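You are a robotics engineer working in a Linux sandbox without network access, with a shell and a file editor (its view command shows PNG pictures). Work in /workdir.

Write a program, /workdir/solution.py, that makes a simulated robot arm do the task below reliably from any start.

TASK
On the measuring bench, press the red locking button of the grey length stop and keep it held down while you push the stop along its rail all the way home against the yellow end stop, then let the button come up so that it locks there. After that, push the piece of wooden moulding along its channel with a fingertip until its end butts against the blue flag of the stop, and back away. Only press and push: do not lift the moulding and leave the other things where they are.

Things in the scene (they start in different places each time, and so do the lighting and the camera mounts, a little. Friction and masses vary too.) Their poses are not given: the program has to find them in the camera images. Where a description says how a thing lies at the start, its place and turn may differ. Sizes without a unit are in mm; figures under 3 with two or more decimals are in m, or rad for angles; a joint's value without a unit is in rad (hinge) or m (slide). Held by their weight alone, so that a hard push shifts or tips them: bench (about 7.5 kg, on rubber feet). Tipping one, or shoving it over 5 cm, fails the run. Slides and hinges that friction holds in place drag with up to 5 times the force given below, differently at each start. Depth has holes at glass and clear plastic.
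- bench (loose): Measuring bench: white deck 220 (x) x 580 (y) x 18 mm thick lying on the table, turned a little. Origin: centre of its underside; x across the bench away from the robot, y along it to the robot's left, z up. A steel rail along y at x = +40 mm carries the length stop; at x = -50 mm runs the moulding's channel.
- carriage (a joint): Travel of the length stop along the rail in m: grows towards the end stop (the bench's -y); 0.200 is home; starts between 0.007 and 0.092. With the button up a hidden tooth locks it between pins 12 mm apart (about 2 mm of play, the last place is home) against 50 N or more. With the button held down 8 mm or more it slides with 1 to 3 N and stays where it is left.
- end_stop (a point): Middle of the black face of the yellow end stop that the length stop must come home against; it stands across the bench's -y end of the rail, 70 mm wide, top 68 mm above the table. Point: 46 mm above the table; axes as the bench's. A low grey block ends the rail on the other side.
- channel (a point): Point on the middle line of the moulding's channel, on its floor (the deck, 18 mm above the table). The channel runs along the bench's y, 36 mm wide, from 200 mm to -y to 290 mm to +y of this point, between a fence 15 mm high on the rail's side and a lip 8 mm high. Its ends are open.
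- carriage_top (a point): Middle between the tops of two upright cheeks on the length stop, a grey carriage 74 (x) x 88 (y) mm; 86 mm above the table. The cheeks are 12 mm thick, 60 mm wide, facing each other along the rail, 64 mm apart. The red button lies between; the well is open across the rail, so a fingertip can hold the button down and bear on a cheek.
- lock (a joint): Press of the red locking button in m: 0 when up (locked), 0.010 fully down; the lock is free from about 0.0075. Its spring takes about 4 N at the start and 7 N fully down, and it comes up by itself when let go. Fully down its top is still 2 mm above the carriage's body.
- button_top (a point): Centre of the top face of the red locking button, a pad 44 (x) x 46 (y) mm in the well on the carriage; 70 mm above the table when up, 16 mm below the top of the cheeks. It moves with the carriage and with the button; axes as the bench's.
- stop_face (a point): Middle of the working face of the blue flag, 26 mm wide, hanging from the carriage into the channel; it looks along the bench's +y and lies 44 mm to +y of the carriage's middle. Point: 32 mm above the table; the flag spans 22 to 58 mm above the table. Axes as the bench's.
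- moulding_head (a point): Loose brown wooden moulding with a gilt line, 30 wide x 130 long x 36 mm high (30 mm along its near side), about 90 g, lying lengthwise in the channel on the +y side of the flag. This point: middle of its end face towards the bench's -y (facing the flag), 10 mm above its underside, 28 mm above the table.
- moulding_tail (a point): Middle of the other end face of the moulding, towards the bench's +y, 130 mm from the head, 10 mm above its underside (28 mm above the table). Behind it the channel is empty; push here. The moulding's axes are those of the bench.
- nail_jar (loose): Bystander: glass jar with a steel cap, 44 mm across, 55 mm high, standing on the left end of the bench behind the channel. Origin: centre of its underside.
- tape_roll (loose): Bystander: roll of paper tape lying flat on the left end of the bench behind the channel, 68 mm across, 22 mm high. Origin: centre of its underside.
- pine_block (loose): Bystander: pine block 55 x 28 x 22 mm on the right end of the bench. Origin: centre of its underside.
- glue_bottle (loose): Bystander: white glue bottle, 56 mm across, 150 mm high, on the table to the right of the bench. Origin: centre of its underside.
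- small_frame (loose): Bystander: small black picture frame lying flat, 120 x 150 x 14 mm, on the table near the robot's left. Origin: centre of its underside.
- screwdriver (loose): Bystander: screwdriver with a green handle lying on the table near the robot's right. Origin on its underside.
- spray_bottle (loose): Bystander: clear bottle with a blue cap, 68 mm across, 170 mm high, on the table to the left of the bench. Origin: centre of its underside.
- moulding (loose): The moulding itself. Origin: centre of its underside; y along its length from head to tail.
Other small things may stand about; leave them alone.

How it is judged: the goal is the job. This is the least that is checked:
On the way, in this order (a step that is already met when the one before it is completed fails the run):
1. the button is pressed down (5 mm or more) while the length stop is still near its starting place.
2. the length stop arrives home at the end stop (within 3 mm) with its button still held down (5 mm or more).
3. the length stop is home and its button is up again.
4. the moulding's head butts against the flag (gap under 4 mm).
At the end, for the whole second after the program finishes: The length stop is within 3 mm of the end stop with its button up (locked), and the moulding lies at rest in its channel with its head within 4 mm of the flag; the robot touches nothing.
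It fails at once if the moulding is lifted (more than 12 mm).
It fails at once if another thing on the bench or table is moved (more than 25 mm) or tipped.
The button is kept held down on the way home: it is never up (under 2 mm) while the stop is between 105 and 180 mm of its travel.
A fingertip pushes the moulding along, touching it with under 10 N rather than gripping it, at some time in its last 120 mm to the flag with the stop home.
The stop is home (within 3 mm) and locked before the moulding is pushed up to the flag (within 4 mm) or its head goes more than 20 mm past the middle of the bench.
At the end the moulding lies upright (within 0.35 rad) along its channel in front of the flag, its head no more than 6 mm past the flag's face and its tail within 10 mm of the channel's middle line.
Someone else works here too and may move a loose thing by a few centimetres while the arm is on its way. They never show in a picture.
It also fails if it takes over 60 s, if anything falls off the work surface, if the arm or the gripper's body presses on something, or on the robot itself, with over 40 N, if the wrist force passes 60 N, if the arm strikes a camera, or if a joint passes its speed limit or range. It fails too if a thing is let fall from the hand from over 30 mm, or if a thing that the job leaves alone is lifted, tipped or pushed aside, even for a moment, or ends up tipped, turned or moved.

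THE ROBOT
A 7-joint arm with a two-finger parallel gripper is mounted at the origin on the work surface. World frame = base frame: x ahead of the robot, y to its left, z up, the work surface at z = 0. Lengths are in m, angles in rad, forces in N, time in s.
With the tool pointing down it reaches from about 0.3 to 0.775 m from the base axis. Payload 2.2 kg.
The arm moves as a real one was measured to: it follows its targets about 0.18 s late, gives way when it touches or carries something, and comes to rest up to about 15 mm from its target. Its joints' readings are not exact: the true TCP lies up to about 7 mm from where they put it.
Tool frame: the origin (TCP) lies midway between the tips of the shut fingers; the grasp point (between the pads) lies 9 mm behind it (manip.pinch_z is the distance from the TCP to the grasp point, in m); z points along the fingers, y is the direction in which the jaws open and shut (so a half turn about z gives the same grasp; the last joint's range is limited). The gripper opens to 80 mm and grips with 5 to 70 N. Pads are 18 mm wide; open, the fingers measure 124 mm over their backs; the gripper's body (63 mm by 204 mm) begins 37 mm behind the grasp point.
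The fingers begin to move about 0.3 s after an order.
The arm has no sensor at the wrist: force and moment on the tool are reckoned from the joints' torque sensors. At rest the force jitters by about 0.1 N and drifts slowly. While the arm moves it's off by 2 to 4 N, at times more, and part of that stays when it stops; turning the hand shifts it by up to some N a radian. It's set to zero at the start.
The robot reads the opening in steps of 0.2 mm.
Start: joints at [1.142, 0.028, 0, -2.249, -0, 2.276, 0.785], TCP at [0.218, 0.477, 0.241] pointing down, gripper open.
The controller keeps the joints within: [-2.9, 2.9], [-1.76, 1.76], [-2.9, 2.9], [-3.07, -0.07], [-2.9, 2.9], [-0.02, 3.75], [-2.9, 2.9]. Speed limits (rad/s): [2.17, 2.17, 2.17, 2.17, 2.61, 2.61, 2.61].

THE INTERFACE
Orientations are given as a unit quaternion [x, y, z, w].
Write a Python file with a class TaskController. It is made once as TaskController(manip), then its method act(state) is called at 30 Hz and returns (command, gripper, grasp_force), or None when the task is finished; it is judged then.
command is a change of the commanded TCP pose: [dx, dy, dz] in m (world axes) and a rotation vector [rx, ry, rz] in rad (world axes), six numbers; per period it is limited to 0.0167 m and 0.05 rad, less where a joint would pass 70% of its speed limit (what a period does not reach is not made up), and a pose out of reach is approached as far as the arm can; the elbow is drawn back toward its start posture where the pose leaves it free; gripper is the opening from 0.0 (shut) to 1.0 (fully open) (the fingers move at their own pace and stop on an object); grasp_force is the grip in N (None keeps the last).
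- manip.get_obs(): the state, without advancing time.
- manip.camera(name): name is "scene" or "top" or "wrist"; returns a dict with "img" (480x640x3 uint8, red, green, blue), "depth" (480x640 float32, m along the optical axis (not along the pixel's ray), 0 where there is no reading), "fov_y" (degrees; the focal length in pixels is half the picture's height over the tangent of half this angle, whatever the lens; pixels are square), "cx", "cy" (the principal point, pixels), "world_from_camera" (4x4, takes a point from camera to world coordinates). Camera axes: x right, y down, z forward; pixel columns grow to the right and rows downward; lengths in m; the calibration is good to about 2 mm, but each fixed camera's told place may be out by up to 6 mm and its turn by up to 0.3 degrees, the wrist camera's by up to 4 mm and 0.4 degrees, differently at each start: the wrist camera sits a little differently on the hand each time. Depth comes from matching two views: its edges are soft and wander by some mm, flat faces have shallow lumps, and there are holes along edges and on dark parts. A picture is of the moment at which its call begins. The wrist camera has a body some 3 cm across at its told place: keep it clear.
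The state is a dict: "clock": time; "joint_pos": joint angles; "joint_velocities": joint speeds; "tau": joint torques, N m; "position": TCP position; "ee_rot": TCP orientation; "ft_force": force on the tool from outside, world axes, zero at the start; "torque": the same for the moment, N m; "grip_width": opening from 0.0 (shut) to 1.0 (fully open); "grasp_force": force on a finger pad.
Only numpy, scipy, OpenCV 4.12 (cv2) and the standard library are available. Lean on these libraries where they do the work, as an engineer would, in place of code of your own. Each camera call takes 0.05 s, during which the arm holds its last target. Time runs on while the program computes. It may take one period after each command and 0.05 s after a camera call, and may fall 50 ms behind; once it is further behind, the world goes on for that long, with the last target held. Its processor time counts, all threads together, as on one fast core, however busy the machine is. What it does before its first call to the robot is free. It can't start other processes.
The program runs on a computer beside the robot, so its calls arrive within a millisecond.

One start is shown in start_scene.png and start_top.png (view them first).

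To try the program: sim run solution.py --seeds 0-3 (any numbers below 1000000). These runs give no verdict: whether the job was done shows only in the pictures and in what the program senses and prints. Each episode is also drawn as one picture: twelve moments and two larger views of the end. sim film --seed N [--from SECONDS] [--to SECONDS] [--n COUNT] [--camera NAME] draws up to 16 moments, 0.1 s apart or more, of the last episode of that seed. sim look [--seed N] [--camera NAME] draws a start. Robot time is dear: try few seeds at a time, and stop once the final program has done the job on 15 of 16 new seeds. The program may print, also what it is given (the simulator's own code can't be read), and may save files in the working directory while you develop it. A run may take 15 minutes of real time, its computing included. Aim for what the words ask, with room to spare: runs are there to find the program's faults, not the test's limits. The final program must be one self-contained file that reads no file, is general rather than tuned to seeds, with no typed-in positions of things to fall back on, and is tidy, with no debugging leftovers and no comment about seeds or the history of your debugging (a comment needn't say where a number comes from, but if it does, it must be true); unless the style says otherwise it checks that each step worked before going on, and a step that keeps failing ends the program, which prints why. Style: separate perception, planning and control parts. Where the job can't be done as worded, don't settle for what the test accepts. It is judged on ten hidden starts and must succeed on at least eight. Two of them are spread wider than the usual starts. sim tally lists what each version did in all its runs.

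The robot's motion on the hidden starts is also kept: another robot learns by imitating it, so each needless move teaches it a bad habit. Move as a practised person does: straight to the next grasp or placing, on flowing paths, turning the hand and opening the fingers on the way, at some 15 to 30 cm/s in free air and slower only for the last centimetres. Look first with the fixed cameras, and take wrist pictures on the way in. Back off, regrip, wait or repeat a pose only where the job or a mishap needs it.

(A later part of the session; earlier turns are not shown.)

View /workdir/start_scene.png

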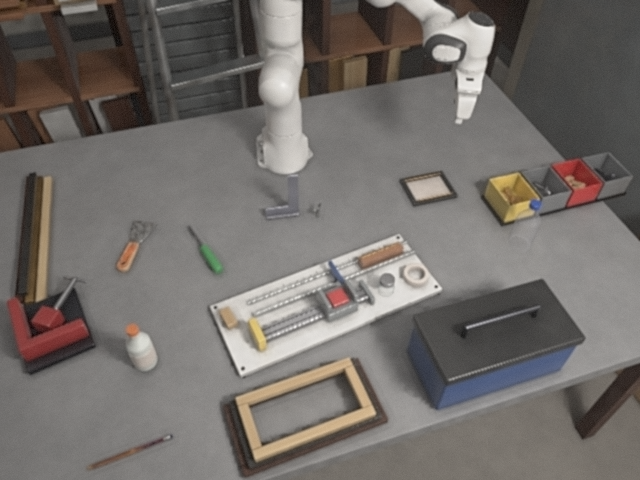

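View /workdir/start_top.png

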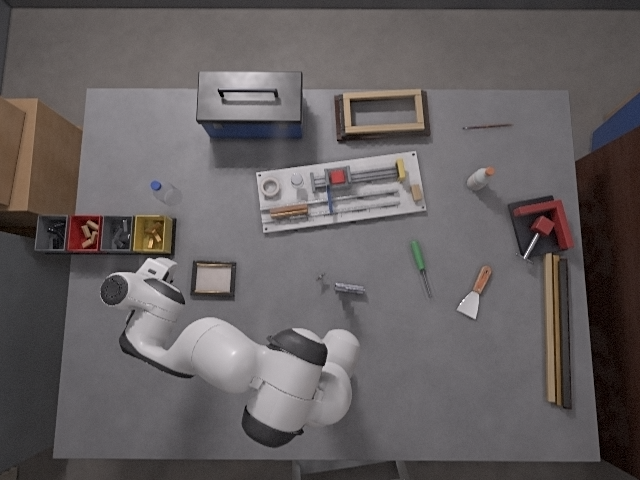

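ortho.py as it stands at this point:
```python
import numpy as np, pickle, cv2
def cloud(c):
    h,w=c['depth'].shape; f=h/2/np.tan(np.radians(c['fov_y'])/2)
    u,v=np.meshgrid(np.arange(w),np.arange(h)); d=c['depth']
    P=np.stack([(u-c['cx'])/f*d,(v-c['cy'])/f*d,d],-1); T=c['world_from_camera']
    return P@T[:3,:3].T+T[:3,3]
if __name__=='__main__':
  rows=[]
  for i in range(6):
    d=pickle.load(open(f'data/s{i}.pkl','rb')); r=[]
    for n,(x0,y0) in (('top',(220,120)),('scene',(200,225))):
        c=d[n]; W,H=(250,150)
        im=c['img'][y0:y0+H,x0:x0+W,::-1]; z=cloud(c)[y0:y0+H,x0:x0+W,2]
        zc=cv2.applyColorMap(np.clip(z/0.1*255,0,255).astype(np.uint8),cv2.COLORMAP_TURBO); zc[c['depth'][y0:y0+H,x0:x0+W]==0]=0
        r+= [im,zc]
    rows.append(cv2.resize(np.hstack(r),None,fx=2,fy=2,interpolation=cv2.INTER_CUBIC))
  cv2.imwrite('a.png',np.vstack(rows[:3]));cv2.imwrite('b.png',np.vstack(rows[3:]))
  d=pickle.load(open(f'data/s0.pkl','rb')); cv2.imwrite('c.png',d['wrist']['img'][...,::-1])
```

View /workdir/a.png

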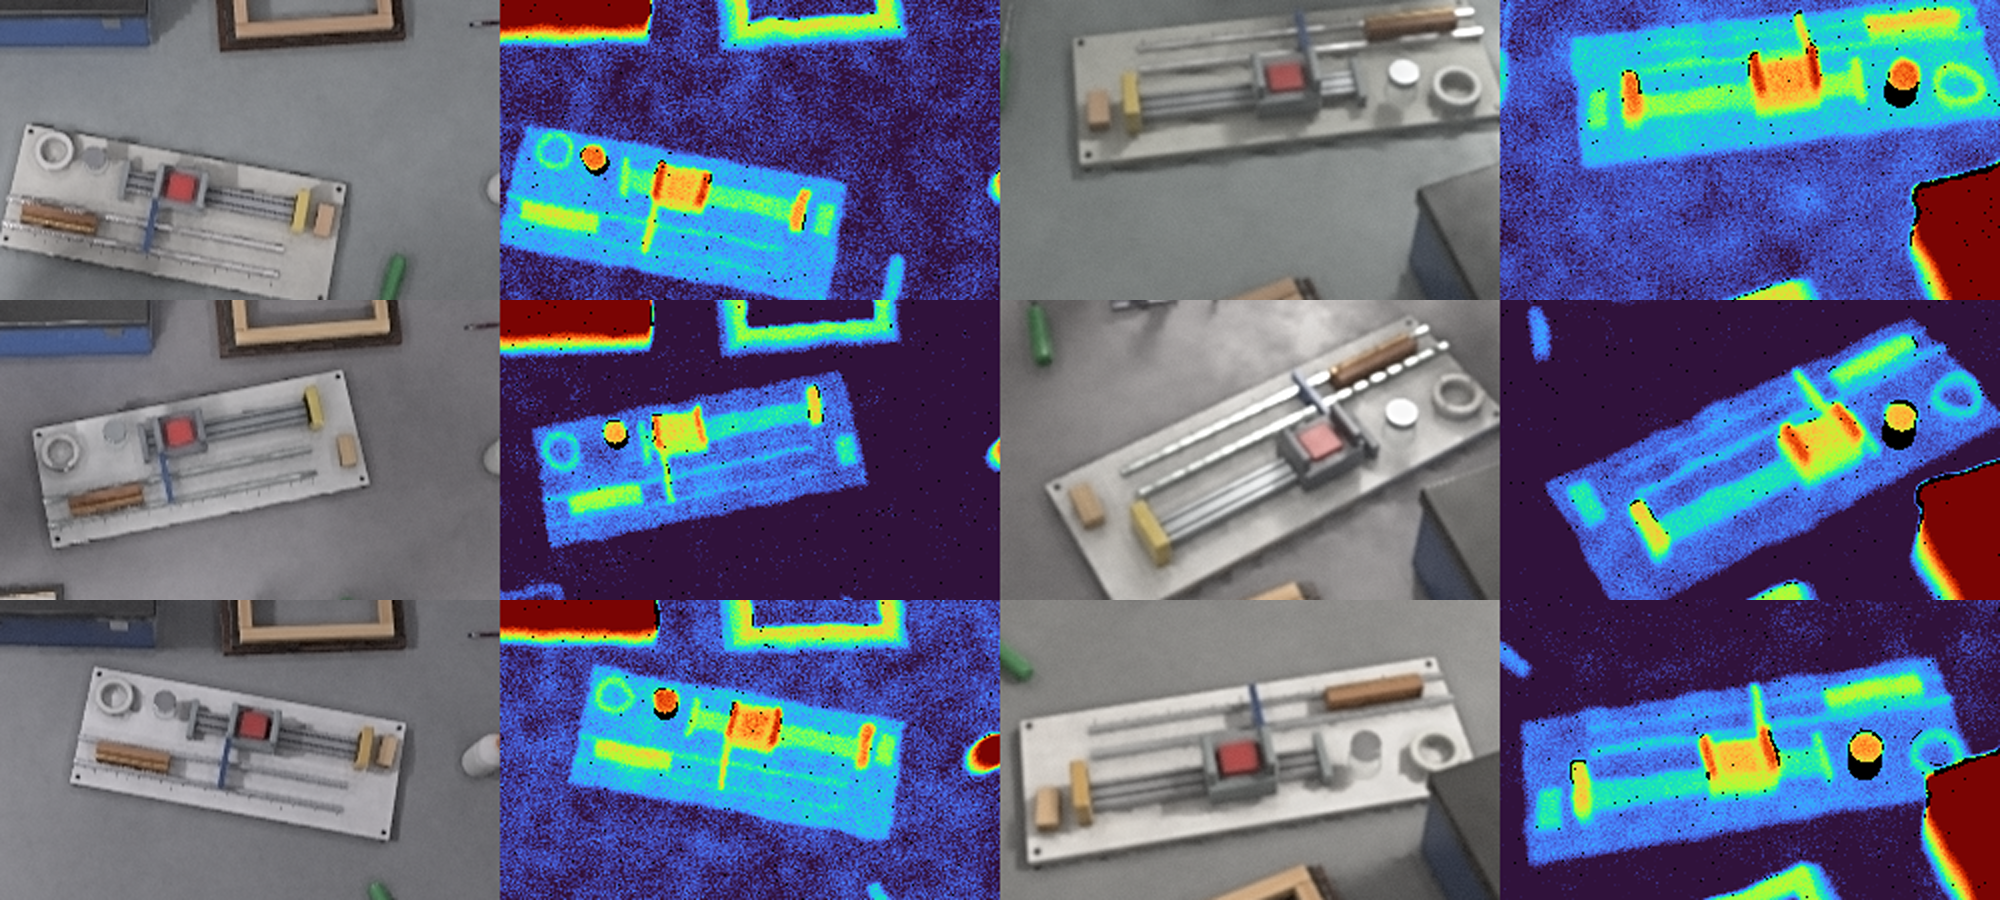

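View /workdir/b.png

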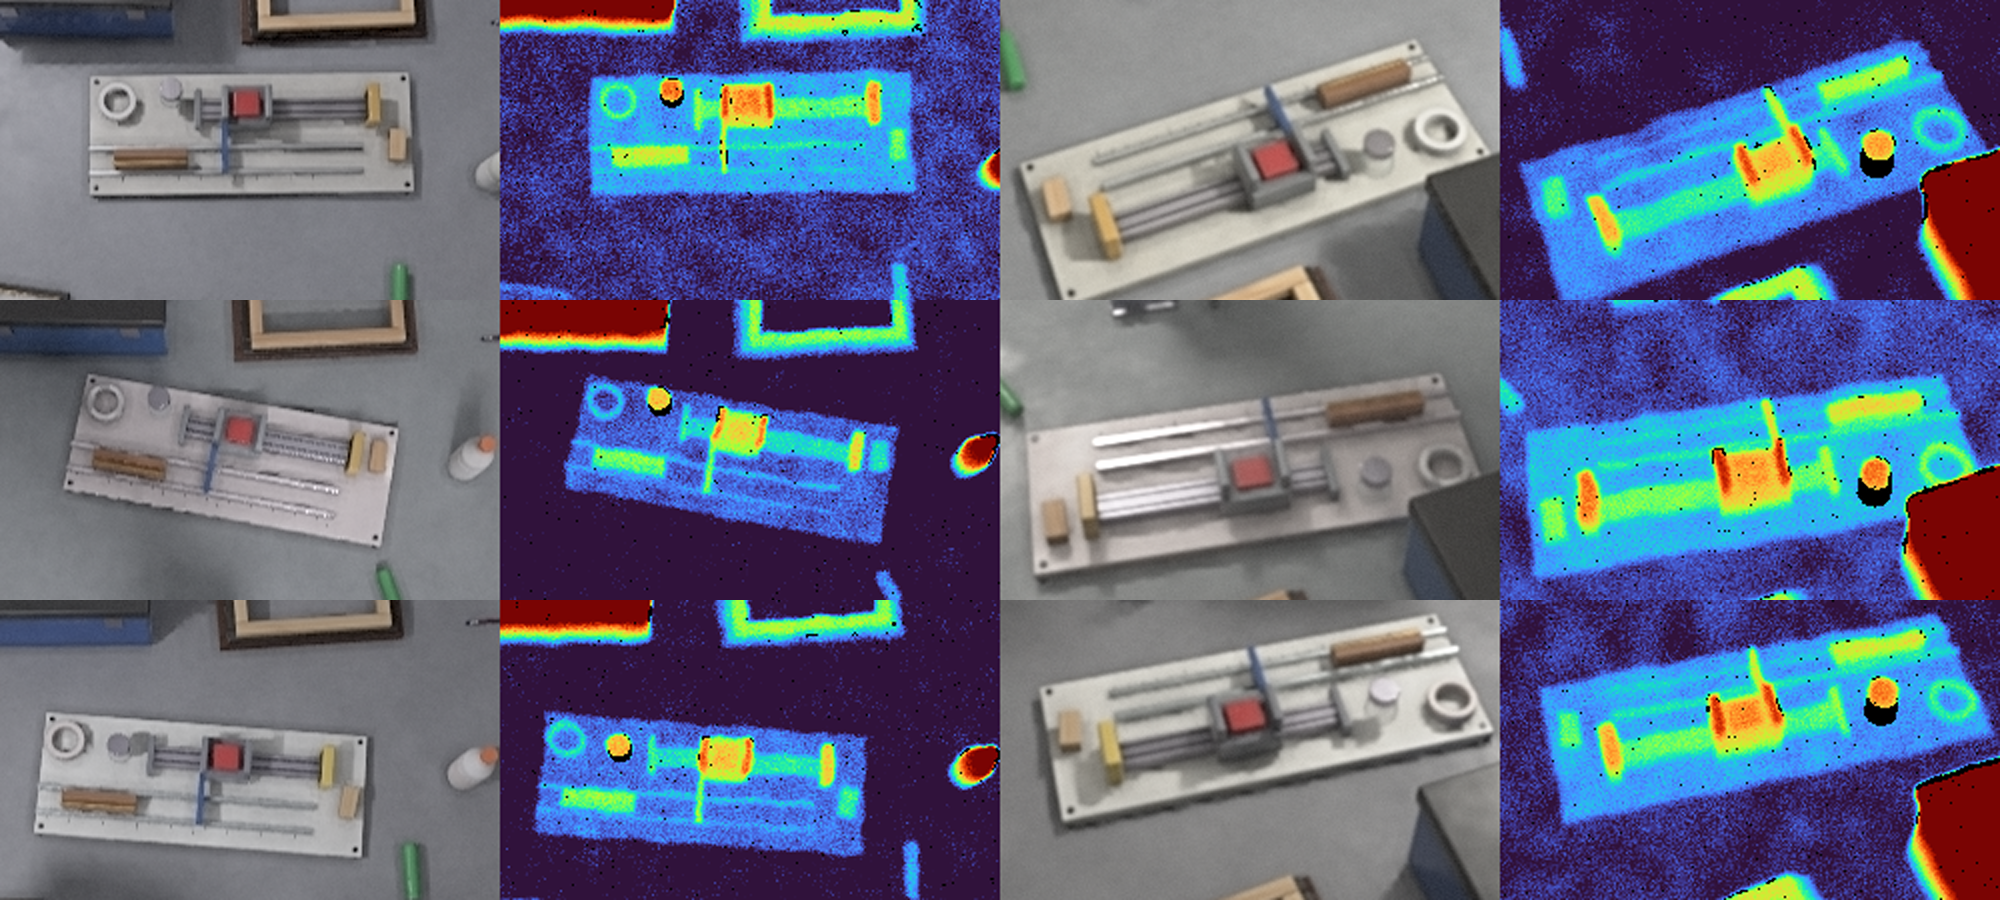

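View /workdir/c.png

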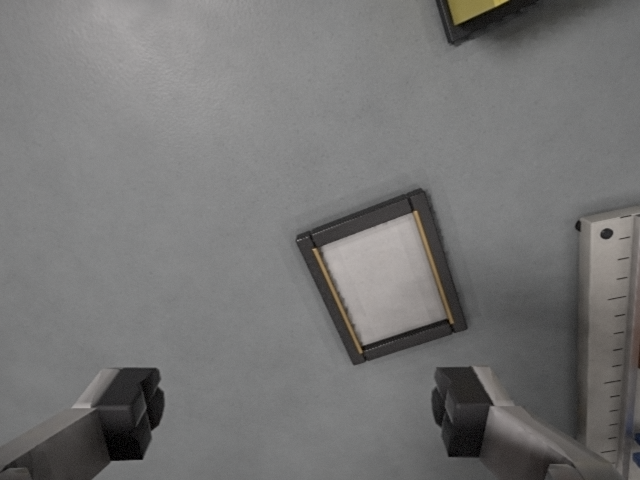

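```bash
cd /workdir; cat > t1.py <<'E'
import numpy as np, pickle, cv2
from ortho import cloud
for i in range(6):
    d=pickle.load(open(f'data/s{i}.pkl','rb')); c=d['top']; P=cloud(c); hsv=cv2.cvtColor(c['img'],cv2.COLOR_RGB2HSV).astype(int)
    H,S,V=hsv[...,0],hsv[...,1],hsv[...,2]
    roi=(P[...,0]>0.25)&(P[...,0]<0.8)&(abs(P[...,1])<0.65)&(c['depth']>0)
    print('seed',i,'table',np.median(P[roi][:,2]))
    for n,m in dict(red=((H<6)|(H>170))&(S>100),yel=(H>=18)&(H<35)&(S>90),blue=(H>100)&(H<125)&(S>90),brown=(H>=6)&(H<18)&(S>90)).items():
        k,l=cv2.connectedComponents((m&roi).astype(np.uint8))
        for j in range(1,k):
            q=l==j
            if q.sum()>14: print('  ',n,q.sum(),np.round(np.median(P[q],0),3),np.percentile(hsv[q],[10,50,90],axis=0).T.astype(int).tolist())
E
python3 t1.py
```

```text
seed 0 table 0.005426616769345305
   red 167 [0.513 0.034 0.067] [[0, 179, 179], [111, 134, 146], [93, 159, 177]]
   yel 80 [ 0.474 -0.169  0.067] [[21, 22, 22], [93, 102, 108], [96, 192, 194]]
   yel 1222 [0.43  0.6   0.039] [[20, 24, 26], [108, 148, 182], [83, 119, 159]]
   blue 1002 [0.792 0.263 0.061] [[111, 111, 111], [98, 110, 116], [112, 126, 131]]
   blue 70 [0.525 0.476 0.171] [[112, 113, 113], [101, 120, 135], [120, 161, 180]]
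   brown 17 [ 0.798 -0.251  0.033] [[10, 12, 12], [93, 124, 165], [30, 39, 53]]
   brown 42 [ 0.517 -0.534  0.149] [[10, 10, 10], [95, 111, 128], [154, 170, 176]]
   brown 200 [0.462 0.241 0.052] [[11, 12, 14], [93, 103, 130], [89, 118, 142]]
   brown 153 [ 0.278 -0.535  0.017] [[9, 10, 10], [93, 121, 140], [109, 136, 147]]
seed 1 table -0.0025572990353716074
   red 158 [0.612 0.052 0.057] [[0, 178, 179], [108, 128, 142], [104, 160, 176]]
   red 21 [ 0.502 -0.648  0.039] [[178, 178, 179], [104, 119, 132], [104, 109, 121]]
   yel 72 [ 0.656 -0.186  0.059] [[23, 23, 23], [92, 103, 197], [41, 168, 175]]
   yel 18 [0.493 0.627 0.006] [[25, 25, 26], [96, 107, 117], [73, 85, 93]]
   yel 747 [0.421 0.603 0.033] [[20, 25, 26], [103, 135, 178], [101, 123, 188]]
   blue 1033 [0.783 0.271 0.057] [[111, 111, 112], [99, 116, 123], [119, 135, 140]]
   blue 66 [0.578 0.518 0.165] [[112, 112, 113], [110, 125, 144], [138, 171, 186]]
   brown 23 [ 0.795 -0.307  0.027] [[11, 14, 14], [92, 107, 130], [40, 44, 63]]
   brown 20 [ 0.792 -0.205  0.023] [[12, 14, 14], [94, 102, 131], [42, 48, 65]]
   brown 23 [ 0.785 -0.136  0.028] [[12, 14, 14], [94, 108, 130], [41, 46, 65]]
   brown 43 [ 0.566 -0.526  0.141] [[9, 9, 10], [96, 107, 125], [149, 175, 183]]
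   brown 166 [0.495 0.184 0.048] [[11, 12, 13], [93, 107, 137], [89, 110, 134]]
   brown 118 [ 0.276 -0.531  0.006] [[10, 10, 11], [96, 122, 139], [148, 179, 192]]
seed 2 table 0.007439344505712486
   red 169 [ 0.63  -0.088  0.073] [[177, 179, 179], [110, 129, 147], [55, 132, 148]]
   yel 68 [ 0.597 -0.282  0.073] [[18, 18, 18], [93, 106, 114], [133, 162, 166]]
   yel 942 [0.431 0.617 0.042] [[18, 20, 22], [105, 146, 179], [73, 100, 129]]
   blue 47 [0.792 0.241 0.06 ] [[113, 113, 113], [91, 92, 95], [76, 80, 82]]
   blue 26 [0.791 0.121 0.056] [[112, 113, 113], [91, 93, 96], [80, 82, 84]]
   blue 20 [0.603 0.531 0.177] [[115, 115, 115], [92, 96, 100], [177, 184, 189]]
   brown 19 [ 0.796 -0.099  0.037] [[10, 12, 14], [92, 96, 121], [37, 41, 68]]
   brown 43 [ 0.798 -0.168  0.039] [[9, 12, 14], [92, 103, 145], [28, 39, 70]]
   brown 39 [ 0.587 -0.501  0.151] [[8, 9, 10], [96, 110, 125], [132, 150, 157]]
   brown 221 [0.57  0.124 0.052] [[12, 13, 13], [93, 104, 127], [80, 120, 145]]
   brown 124 [0.433 0.595 0.043] [[17, 17, 17], [105, 133, 162], [102, 124, 161]]
seed 3 table 0.006152164989315478
   red 17 [ 0.643 -0.024  0.063] [[175, 177, 178], [113, 138, 204], [28, 66, 72]]
   red 155 [ 0.641 -0.052  0.072] [[0, 179, 179], [111, 133, 147], [92, 146, 158]]
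   yel 74 [ 0.65  -0.272  0.07 ] [[18, 19, 19], [92, 104, 114], [140, 166, 173]]
   yel 1171 [0.418 0.604 0.038] [[19, 20, 21], [103, 149, 191], [66, 102, 140]]
   yel 36 [0.386 0.535 0.015] [[18, 20, 21], [98, 160, 255], [10, 21, 48]]
   blue 826 [0.787 0.24  0.049] [[111, 112, 113], [96, 111, 122], [56, 70, 77]]
   brown 153 [ 0.792 -0.192  0.038] [[9, 13, 15], [94, 117, 191], [18, 28, 72]]
   brown 39 [ 0.535 -0.49   0.148] [[9, 9, 9], [94, 108, 122], [124, 156, 162]]
   brown 80 [0.546 0.124 0.053] [[12, 13, 14], [95, 105, 122], [92, 106, 118]]
   brown 23 [0.535 0.115 0.04 ] [[13, 14, 15], [91, 94, 97], [68, 87, 108]]
   brown 19 [0.445 0.589 0.052] [[17, 17, 17], [128, 150, 167], [93, 105, 113]]
   brown 122 [ 0.28  -0.543  0.022] [[9, 10, 11], [97, 125, 138], [117, 145, 154]]
seed 4 table -0.0046479942222587
   red 135 [ 0.618 -0.045  0.06 ] [[178, 179, 179], [108, 129, 140], [118, 150, 164]]
   yel 45 [ 0.581 -0.252  0.06 ] [[19, 19, 19], [92, 98, 102], [171, 177, 180]]
   yel 1160 [0.423 0.604 0.032] [[19, 21, 23], [105, 157, 185], [80, 102, 140]]
   yel 43 [0.417 0.542 0.004] [[23, 23, 24], [98, 118, 157], [36, 41, 77]]
   blue 994 [0.785 0.255 0.052] [[110, 110, 111], [99, 114, 125], [67, 81, 101]]
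   blue 61 [0.589 0.532 0.163] [[112, 112, 113], [106, 118, 131], [87, 108, 120]]
   brown 39 [ 0.575 -0.455  0.138] [[8, 8, 8], [94, 106, 124], [134, 168, 176]]
   brown 162 [0.561 0.153 0.043] [[11, 12, 14], [92, 104, 130], [87, 105, 119]]
   brown 119 [ 0.272 -0.542  0.007] [[9, 10, 10], [94, 122, 140], [124, 168, 181]]
seed 5 table -0.0020872201678352464
   red 182 [ 0.556 -0.04   0.063] [[176, 179, 179], [109, 131, 145], [68, 147, 162]]
   yel 79 [ 0.538 -0.216  0.061] [[22, 23, 23], [91, 103, 124], [68, 178, 182]]
   yel 1198 [0.426 0.601 0.029] [[19, 21, 22], [107, 154, 185], [74, 109, 155]]
   blue 1007 [0.788 0.26  0.054] [[111, 112, 112], [97, 111, 118], [101, 113, 118]]
   blue 70 [0.563 0.524 0.163] [[113, 113, 113], [103, 122, 136], [108, 161, 177]]
   brown 41 [ 0.533 -0.471  0.142] [[7, 8, 8], [95, 112, 131], [148, 159, 165]]
   brown 96 [0.484 0.18  0.044] [[12, 13, 14], [93, 106, 123], [105, 119, 133]]
   brown 119 [ 0.276 -0.541  0.009] [[9, 10, 11], [95, 122, 139], [118, 142, 151]]
```

```bash
cd /workdir; cat > ex.py <<'E'
import numpy as np, pickle, cv2, os
from scipy.spatial.transform import Rotation as R
def cloud(c):
    h,w=c['depth'].shape; f=h/2/np.tan(np.radians(c['fov_y'])/2)
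    u,v=np.meshgrid(np.arange(w),np.arange(h)); d=c['depth']
    P=np.stack([(u-c['cx'])/f*d,(v-c['cy'])/f*d,d],-1); T=c['world_from_camera']
    return P@T[:3,:3].T+T[:3,3]
def down(y): return R.from_euler('z',y)*R.from_euler('x',np.pi)
class TaskController:
    def __init__(s, manip): s.m=manip; s.g=None; s.log=[]; s.pics=[]
    def act(s, st):
        s.st=st
        if s.g is None: s.p=st['position'].copy(); s.r=R.from_quat(st['ee_rot']); s.g=s.run()
        try: p,r=next(s.g)
        except StopIteration:
            pickle.dump((s.log,s.pics),open('data/ex.pkl','wb')); return None
        c=np.r_[p-s.p,(r*s.r.inv()).as_rotvec()]; s.p=p.copy(); s.r=r
        s.log.append(np.r_[st['clock'],p,st['position'],st['ft_force'],(R.from_quat(st['ee_rot'])*r.inv()).as_rotvec()])
        return c,0.0,20.
    def go(s,p,T,r=None,pics=()):
        p0=s.p.copy(); r0=s.r; rv=((r or r0)*r0.inv()).as_rotvec(); n=int(T*30)
        for i in range(1,n+1):
            u=i/n; u=u*u*(3-2*u)
            if i in pics: s.pic()
            yield p0+(p-p0)*u, R.from_rotvec(rv*u)*r0
    def pic(s): s.pics.append((s.m.camera('wrist'),s.st))
    def run(s):
        c=s.m.camera('top'); P=cloud(c); hsv=cv2.cvtColor(c['img'],cv2.COLOR_RGB2HSV).astype(int); H,S=hsv[...,0],hsv[...,1]
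        roi=(P[...,0]>0.35)&(P[...,0]<0.72)&(abs(P[...,1])<0.35)&(P[...,2]>0.05)&(P[...,2]<0.1)
        b=np.median(P[roi&((H<6)|(H>170))&(S>100)],0); e=np.median(P[roi&(H>16)&(H<35)&(S>80)],0)
        ey=(b-e)*[1,1,0]; L=np.linalg.norm(ey); ey/=L; ex=np.array([ey[1],-ey[0],0]); yaw=np.arctan2(ex[1],ex[0]); print(b,e,yaw,L)
        b[2]=0; Z=np.array([0,0,1.])
        yield from s.go(b+0.14*Z,2.4,down(yaw+np.pi/2),pics=(45,58))
        yield from s.go(s.p,1.0); s.pic()
        yield from s.go(b+0.04*Z,3.0,pics=(30,))
        yield from s.go(s.p,0.7); s.pic()
        h=b-ey*(L-0.052+0.023+0.02)
        yield from s.go(h+0.04*Z,3.0)
        yield from s.go(s.p,0.7); s.pic()
        yield from s.go(h+0.14*Z+0.03*ey,1.5); s.pic()
        yield from s.go(e*[1,1,0]+0.14*Z+0.47*ey-0.09*ex,2.5,pics=(20,35,45,55))
        yield from s.go(s.p,0.7); s.pic()
        yield from s.go(s.p,1.5,down(yaw)); yield from s.go(s.p,0.7);s.pic()
E
sim run ex.py --seeds 0
cat > pl.py <<'E'
import numpy as np,pickle,cv2
from ortho import cloud
log,pics=pickle.load(open('data/ex.pkl','rb')); L=np.array(log); np.set_printoptions(precision=1,suppress=True,linewidth=200)
for r in L[::5]: print('%.2f'%r[0],r[4:7]*1000,(r[1:4]-r[4:7])*1000,r[7:10],np.degrees(r[10:]))
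ims=[cv2.resize(p['img'][...,::-1],(480,360)) for p,_ in pics]
while len(ims)%4: ims.append(ims[0]*0)
cv2.imwrite('a.png',np.vstack([np.hstack(ims[i:i+4]) for i in range(0,len(ims),4)]))
ims=[]
for p,_ in pics:
    z=cloud(p)[...,2]; zc=cv2.applyColorMap(np.clip(z/0.1*255,0,255).astype(np.uint8),cv2.COLORMAP_TURBO); zc[p['depth']==0]=0; ims.append(cv2.resize(zc,(480,360)))
while len(ims)%4: ims.append(ims[0]*0)
cv2.imwrite('b.png',np.vstack([np.hstack(ims[i:i+4]) for i in range(0,len(ims),4)]))
E
python3 pl.py; python3 -c "import matplotlib"
```

View /workdir/a.png

View /workdir/b.png

```text
seed 0: ran (19.7 s)
  peaks (forces smoothed over 0.04 s; joint_speed as a share of its limit): {'wrist_N': 27.12, 'joint_speed': 0.54}
  printed:
    [0.5133684  0.03449941 0.06669447] [ 0.47210083 -0.16818604  0.06793248] -0.20085854024624275 0.20684390967331412
seed 0 drawn, picture: /workdir/pics/film_7_0.png
1 run
0.00 [218.4 477.8 242. ] [ 0.2 -0.3 -0.1] [0. 0. 0.] [ 0. -0. -0.]
0.22 [218.5 477.8 242. ] [ 5.7 -8.7 -2. ] [-0.3 -0.2 -0. ] [ 0.  -0.  -0.3]
0.38 [222.1 475.6 241.5] [ 14.9 -25.7  -5.9] [-1.5  0.4  0.2] [-0.1  0.  -1.3]
0.55 [234.3 463.2 235.8] [ 21.4 -41.3  -6.7] [-1.9  1.4 -0.6] [-0.7  0.3 -2.4]
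0.72 [254.9 439.  227.8] [ 24.2 -52.3  -6.7] [-0.7  3.  -3. ] [-1.   0.5 -3.1]
0.88 [280.1 405.3 219.8] [ 25.9 -59.2  -8.1] [-2.4  0.5 -0.4] [-1.1  0.7 -3.6]
1.05 [308.1 364.5 211.3] [ 27.3 -62.5  -9.7] [-1.   1.2 -2. ] [-1.   0.7 -3.9]
1.22 [337.6 319.2 201.7] [ 28.3 -63.1 -10.7] [ 0.4  0.9 -1.3] [-1.   0.7 -4.1]
1.38 [367.3 271.6 191.8] [ 29.1 -61.3 -11.3] [-0.3  3.5 -3. ] [-0.8  0.7 -4.2]
1.60 [402.8 209.3 183.5] [ 22.9 -43.1 -13.2] [-0.3  1.7 -2.2] [-0.3  0.4 -3.7]
1.77 [422.4 172.  177.1] [ 30.4 -46.4 -16.1] [-1.5  1.9 -2.1] [-0.4  0.1 -3.5]
1.93 [440.5 134.2 167.4] [ 35.6 -43.7 -14.6] [-2.4  1.9 -0.1] [-0.5 -0.1 -3. ]
2.15 [467.1  88.8 157.3] [ 27.7 -26.4 -10.9] [-2.5  1.6 -1.3] [-0.5 -0.1 -2.6]
2.32 [482.6  66.3 151.9] [ 25.  -23.   -9.9] [-2.1  0.8 -0.7] [-0.6 -0.  -2.3]
2.48 [496.5  45.3 147.3] [ 16.7 -10.5  -7.2] [-1.9 -0.3 -2.7] [-0.8 -0.  -1.9]
2.65 [505.1  33.1 143.6] [ 8.3  1.4 -3.6] [-1.2  0.1 -1.4] [-1.   0.  -1.4]
2.82 [507.7  32.3 142. ] [ 5.7  2.2 -2. ] [-3.1  0.2 -0.9] [-1.   0.1 -1.2]
2.98 [508.1  34.6 141.8] [ 5.3 -0.1 -1.8] [-1.9  1.  -0.6] [-0.8  0.1 -1. ]
3.15 [508.2  35.2 141.5] [ 5.1 -0.7 -1.5] [-0.7  0.1 -1.8] [-0.6  0.1 -1. ]
3.32 [508.3  35.3 141.3] [ 5.  -0.8 -1.3] [-1.3  0.2 -0.8] [-0.4  0.1 -1.1]
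3.48 [508.4  35.5 141. ] [ 5. -1. -1.] [-2.6  0.6 -0.1] [-0.2  0.2 -1.1]
3.70 [508.5  35.9 140.8] [ 4.9 -1.4 -1.4] [-2.9  0.6 -1.1] [-0.1  0.2 -1.1]
3.87 [508.4  36.1 140.6] [ 4.9 -1.6 -3.4] [-3.1 -0.1 -1. ] [ 0.1  0.2 -1.2]
4.03 [508.3  36.4 140.1] [ 5.  -1.9 -6.6] [-3.5  1.2 -0.3] [ 0.2  0.3 -1.2]
4.20 [508.5  36.5 138. ] [ 4.8 -2.  -9.5] [-2.9  1.9 -0. ] [ 0.2  0.3 -1.2]
4.37 [508.7  36.5 133.5] [  4.6  -2.  -11. ] [-3.7 -0.1 -2.5] [ 0.2  0.3 -1.2]
4.53 [508.9  36.4 127.5] [  4.5  -1.9 -12. ] [-2.5 -0.2  1.2] [ 0.2  0.3 -1.2]
4.75 [508.9  36.2 119.2] [  4.4  -1.7 -11.2] [-2.7  0.1 -0.5] [ 0.1  0.3 -1.2]
4.92 [509.   36.1 113.2] [  4.3  -1.6 -13.3] [-2.2  1.  -0.5] [ 0.   0.3 -1.2]
5.08 [509.   36.  105.8] [  4.4  -1.5 -14.2] [-2.6  0.5  0.5] [-0.   0.3 -1.1]
5.25 [508.7  35.8  97.5] [  4.7  -1.3 -14.1] [-3.2 -0.8 -0.1] [-0.1  0.3 -1.1]
5.42 [508.3  35.7  89. ] [  5.1  -1.2 -13.8] [-3.1  0.1  0.1] [-0.1  0.3 -1.1]
5.58 [507.7  35.6  80.8] [  5.7  -1.1 -13.4] [-3.   0.3 -0.7] [-0.2  0.3 -1.1]
5.75 [507.   35.5  73. ] [  6.4  -1.  -12.8] [-1.5  0.7  0.6] [-0.2  0.3 -1.1]
5.92 [506.8  35.5  66.7] [  6.6  -1.  -12.9] [-4.  -0.8  5. ] [-0.2  0.3 -1.1]
6.08 [506.8  35.5  65.5] [  6.6  -1.  -17.2] [-5.3  1.1  5. ] [-0.1  0.3 -1.2]
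6.25 [506.8  35.5  62.9] [  6.6  -1.  -18.8] [-5.   0.1  6.4] [ 0.   0.2 -1.2]
6.42 [507.   36.4  62.7] [  6.4  -1.9 -21.4] [-8.6  0.4 13.9] [ 0.1  0.1 -1.2]
6.58 [507.1  36.7  62.7] [  6.3  -2.2 -22.6] [-9.3  0.8 15.1] [ 0.2  0.1 -1.2]
6.75 [507.1  36.9  62.6] [  6.3  -2.4 -22.6] [-9.9  1.4 16.1] [ 0.3  0.1 -1.1]
6.92 [507.1  37.   62.6] [  6.2  -2.5 -22.6] [-10.9   1.8  17.1] [ 0.3  0.1 -1. ]
7.08 [507.1  37.1  62.6] [  6.2  -2.6 -22.6] [-11.5   1.6  17.6] [ 0.3  0.1 -0.9]
7.25 [507.2  37.2  62.5] [  6.2  -2.7 -22.5] [-11.6   2.   18.2] [ 0.3  0.1 -0.8]
7.47 [507.2  37.2  62.5] [  6.1  -3.3 -22.5] [-11.3   1.2  18.3] [ 0.3  0.1 -0.7]
7.63 [507.2  37.1  62.5] [  5.3  -7.  -22.5] [-10.9   2.6  18.3] [ 0.3  0.1 -0.6]
7.80 [507.2  37.   62.5] [  4.  -13.5 -22.5] [-10.7   5.1  18.1] [ 0.4  0.1 -0.6]
7.97 [507.2  35.8  62.5] [  2.1 -21.5 -22.5] [-15.5   5.6  21.4] [ 0.5  0.1 -0.8]
8.13 [506.1  30.6  62.5] [  0.8 -27.6 -22.5] [-15.1   6.8  21.4] [ 0.5  0.2 -1.2]
8.30 [504.1  20.2  62.5] [  0.2 -30.4 -22.5] [-16.3   6.4  22.4] [ 0.4  0.3 -1.4]
8.47 [501.5   6.9  62.5] [ -0.1 -31.5 -22.5] [-14.1   6.   20.9] [ 0.4  0.5 -1.5]
8.63 [498.5  -7.9  62.5] [ -0.3 -32.1 -22.5] [-16.4   6.   20.8] [ 0.5  0.6 -1.5]
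8.80 [495.4 -23.6  62.5] [ -0.4 -32.3 -22.5] [-14.6   7.   20.9] [ 0.5  0.8 -1.6]
8.97 [492.1 -40.   62.5] [ -0.5 -32.1 -22.5] [-16.1   4.7  21.7] [ 0.5  0.8 -1.6]
9.13 [488.8 -56.6  62.5] [ -0.4 -31.4 -22.5] [-15.8   7.2  21.6] [ 0.6  0.8 -1.6]
9.30 [485.5 -73.2  62.5] [ -0.2 -30.1 -22.5] [-14.5   6.4  21.8] [ 0.6  0.8 -1.7]
9.47 [482.3 -89.2  62.5] [  0.1 -28.3 -22.5] [-13.9   5.2  20.5] [ 0.6  0.8 -1.7]
9.63 [ 479.3 -104.4   62.5] [  0.6 -25.9 -22.5] [-15.3   6.1  20.1] [ 0.6  0.8 -1.7]
9.80 [ 476.9 -117.6   62.7] [  0.7 -23.6 -22.7] [-3.8  7.9  9.4] [ 0.6  0.6 -1.7]
9.97 [ 477.4 -118.9   62.5] [ -1.6 -31.  -22.5] [-11.5  12.6  21.6] [ 0.7  0.3 -1.1]
10.13 [ 477.3 -119.3   62.4] [ -2.7 -36.7 -22.4] [-9.1 17.7 21.9] [ 0.8  0.3 -0.7]
10.30 [ 477.8 -124.2   62.5] [ -3.9 -34.9 -22.5] [-2.6 12.8 13.4] [ 0.7 -0.2 -0.6]
10.47 [ 477.9 -132.7   62.4] [ -4.  -26.7 -22.4] [-1.6 13.6 10.9] [ 0.5 -0.7 -0.9]
10.63 [ 477.9 -134.8   62.4] [ -4.  -24.6 -22.4] [-3.4 12.3 12.4] [ 0.5 -0.8 -1. ]
10.80 [ 477.9 -134.8   62.4] [ -4.  -24.6 -22.4] [-3.4 12.6 12.7] [ 0.5 -0.8 -1. ]
10.97 [ 477.9 -134.8   62.4] [ -4.  -24.6 -22.4] [-3.4 12.7 12.8] [ 0.6 -0.8 -1. ]
11.18 [ 477.9 -134.8   62.4] [ -4.  -24.4 -21.8] [-3.6 12.6 12.4] [ 0.6 -0.8 -1. ]
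11.35 [ 478.  -134.8   62.4] [ -3.7 -22.7 -15.9] [-4.6 12.5 12.1] [ 0.6 -0.8 -0.9]
11.52 [ 478.1 -134.7   62.5] [ -3.1 -19.5  -4.9] [-5.6 11.8 11.2] [ 0.5 -0.8 -0.8]
11.68 [ 478.3 -135.5   63. ] [ -2.5 -14.5   9. ] [-3.6  7.8  5.7] [ 0.4 -0.8 -0.7]
11.85 [ 478.6 -136.5   69.1] [-1.8 -8.7 19.2] [-3.8  4.2  2.1] [ 0.4 -0.7 -0.5]
12.02 [ 479.1 -138.1   80.6] [-1.3 -2.2 24.2] [-3.3 -2.  -2.6] [ 0.3 -0.6 -0.3]
12.18 [ 479.9 -138.7   94. ] [-1.2  2.8 25.8] [-3.1  0.9 -3.5] [ 0.3 -0.5 -0.1]
12.35 [ 480.6 -138.1  109.7] [-1.2  5.7 22. ] [-3.8  1.5  0.6] [ 0.3 -0.6  0.1]
12.52 [ 481.4 -135.5  123.7] [-1.6  5.1 15.1] [-1.4  0.7 -1.7] [ 0.4 -0.6  0.2]
12.73 [ 482.  -132.1  134.4] [-2.2  3.   5.6] [-2.9  1.1 -0.8] [ 0.4 -0.6  0.3]
12.90 [ 482.1 -131.1  136. ] [-2.3 11.9  4. ] [-1.7  0.5 -1. ] [ 0.4 -0.6  0.3]
13.07 [ 483.5 -125.   135.9] [-3.7 25.3  4.1] [-1.5  0.   0.7] [ 0.5 -0.5  0.2]
13.23 [ 487.1 -108.2  135.8] [-7.5 35.9  4.2] [-3.  -1.2 -0.6] [ 0.6 -0.5  0.3]
13.45 [490.  -72.6 135.1] [-10.6  34.    4.9] [-3.9  1.5 -0. ] [ 0.7 -0.2  0.5]
13.62 [489.8 -45.4 135.3] [-10.6  45.5   4.7] [-2.9 -1.9 -2. ] [ 0.8 -0.   0.5]
13.78 [489.4  -9.5 135.7] [-10.4  51.6   4.3] [-2.6  0.5  0. ] [0.8 0.1 0.6]
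14.00 [487.2  46.3 136.1] [-8.4 39.5  3.9] [-0.2  2.1 -1.1] [0.9 0.1 0.8]
14.17 [482.8  80.1 136.3] [-4.3 49.5  3.7] [-2.1 -1.4  1.5] [0.8 0.2 0.7]
14.38 [476.1 130.6 139.6] [ 2.3 41.5  0.4] [-3.4 -0.4  0.6] [ 0.7 -0.3  0.8]
14.55 [473.3 163.4 143.1] [ 4.8 48.1 -3.1] [-4.5 -1.3 -1.4] [ 0.7 -0.6  0.7]
14.77 [472.2 209.6 144.4] [ 5.8 36.8 -4.4] [-2.   2.6  0.6] [ 0.8 -0.7  0.7]
14.93 [471.8 237.3 143.6] [ 6.  37.9 -3.6] [-2.3  1.1 -1.2] [ 0.8 -0.5  0.6]
15.10 [472.1 264.6 143.5] [ 5.7 31.8 -3.5] [-3.6  0.9 -0.1] [ 0.9 -0.5  0.6]
15.27 [471.5 288.8 143.3] [ 6.2 19.5 -3.3] [-3.7  0.1 -0.9] [ 1.  -0.3  0.6]
15.43 [471.2 304.5 142.8] [ 6.5  5.8 -2.8] [-2.9 -0.5 -1.6] [ 1.1 -0.2  0.6]
15.60 [472.5 309.  142. ] [ 5.2  1.3 -2. ] [-2.7 -1.  -1. ] [ 1.  -0.1  0.5]
15.77 [474.2 307.8 141.6] [ 3.5  2.5 -1.6] [-1.4  1.1 -1.4] [ 0.8 -0.2  0.4]
15.93 [474.9 307.1 141.5] [ 2.8  3.2 -1.5] [-3.2  2.6 -1.3] [ 0.6 -0.3  0.4]
16.10 [475.  307.1 141.4] [ 2.7  3.3 -1.4] [-3.2  2.5 -1. ] [ 0.5 -0.4  0.5]
16.32 [475.3 306.8 141.2] [ 2.4  3.5 -1.2] [-4.4  2.1 -0.3] [ 0.3 -0.5  4.7]
16.48 [476.1 305.7 141. ] [ 1.6  4.6 -1. ] [-1.5  2.1 -1.4] [ 0.1 -0.6 10.9]
16.65 [476.8 304.8 140.7] [ 0.9  5.6 -0.7] [-2.   2.3 -1.4] [-0.2 -0.7 16. ]
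16.82 [476.9 304.7 140.4] [ 0.8  5.6 -0.4] [-0.1 -0.1 -1.4] [-0.2 -0.7 19.3]
16.98 [476.9 304.8 140.2] [ 0.8  5.5 -0.2] [ 2.5 -0.6 -0. ] [-0.2 -0.6 20.9]
17.15 [476.8 304.8 140.1] [ 0.9  5.5 -0.1] [ 2.2 -1.6 -1.4] [-0.2 -0.6 20.7]
17.32 [476.8 304.8 140.2] [ 0.9  5.5 -0.2] [ 3.2 -3.6 -0.8] [-0.2 -0.6 18.3]
17.48 [476.6 305.  140.3] [ 1.1  5.4 -0.3] [ 4.  -6.9 -1.7] [-0.2 -0.6 13.7]
17.65 [476.4 305.2 140.4] [ 1.3  5.2 -0.4] [ 4.5 -7.4 -2.9] [-0.2 -0.6  7.2]
17.82 [476.2 305.4 140.5] [ 1.5  4.9 -0.5] [ 4.3 -4.6 -0.3] [-0.2 -0.6  3.4]
17.98 [476.1 305.4 140.5] [ 1.5  4.9 -0.5] [ 5.9 -6.2 -0.2] [-0.2 -0.6  2.3]
18.15 [476.1 305.4 140.5] [ 1.5  4.9 -0.5] [ 6.9 -5.8 -0. ] [-0.2 -0.6  2. ]
18.32 [476.2 305.4 140.4] [ 1.5  4.9 -0.4] [ 6.5 -6.7 -0.6] [-0.2 -0.6  1.9]
Traceback (most recent call last):
  File "<string>", line 1, in <module>
    import matplotlib
ModuleNotFoundError: No module named 'matplotlib'
```

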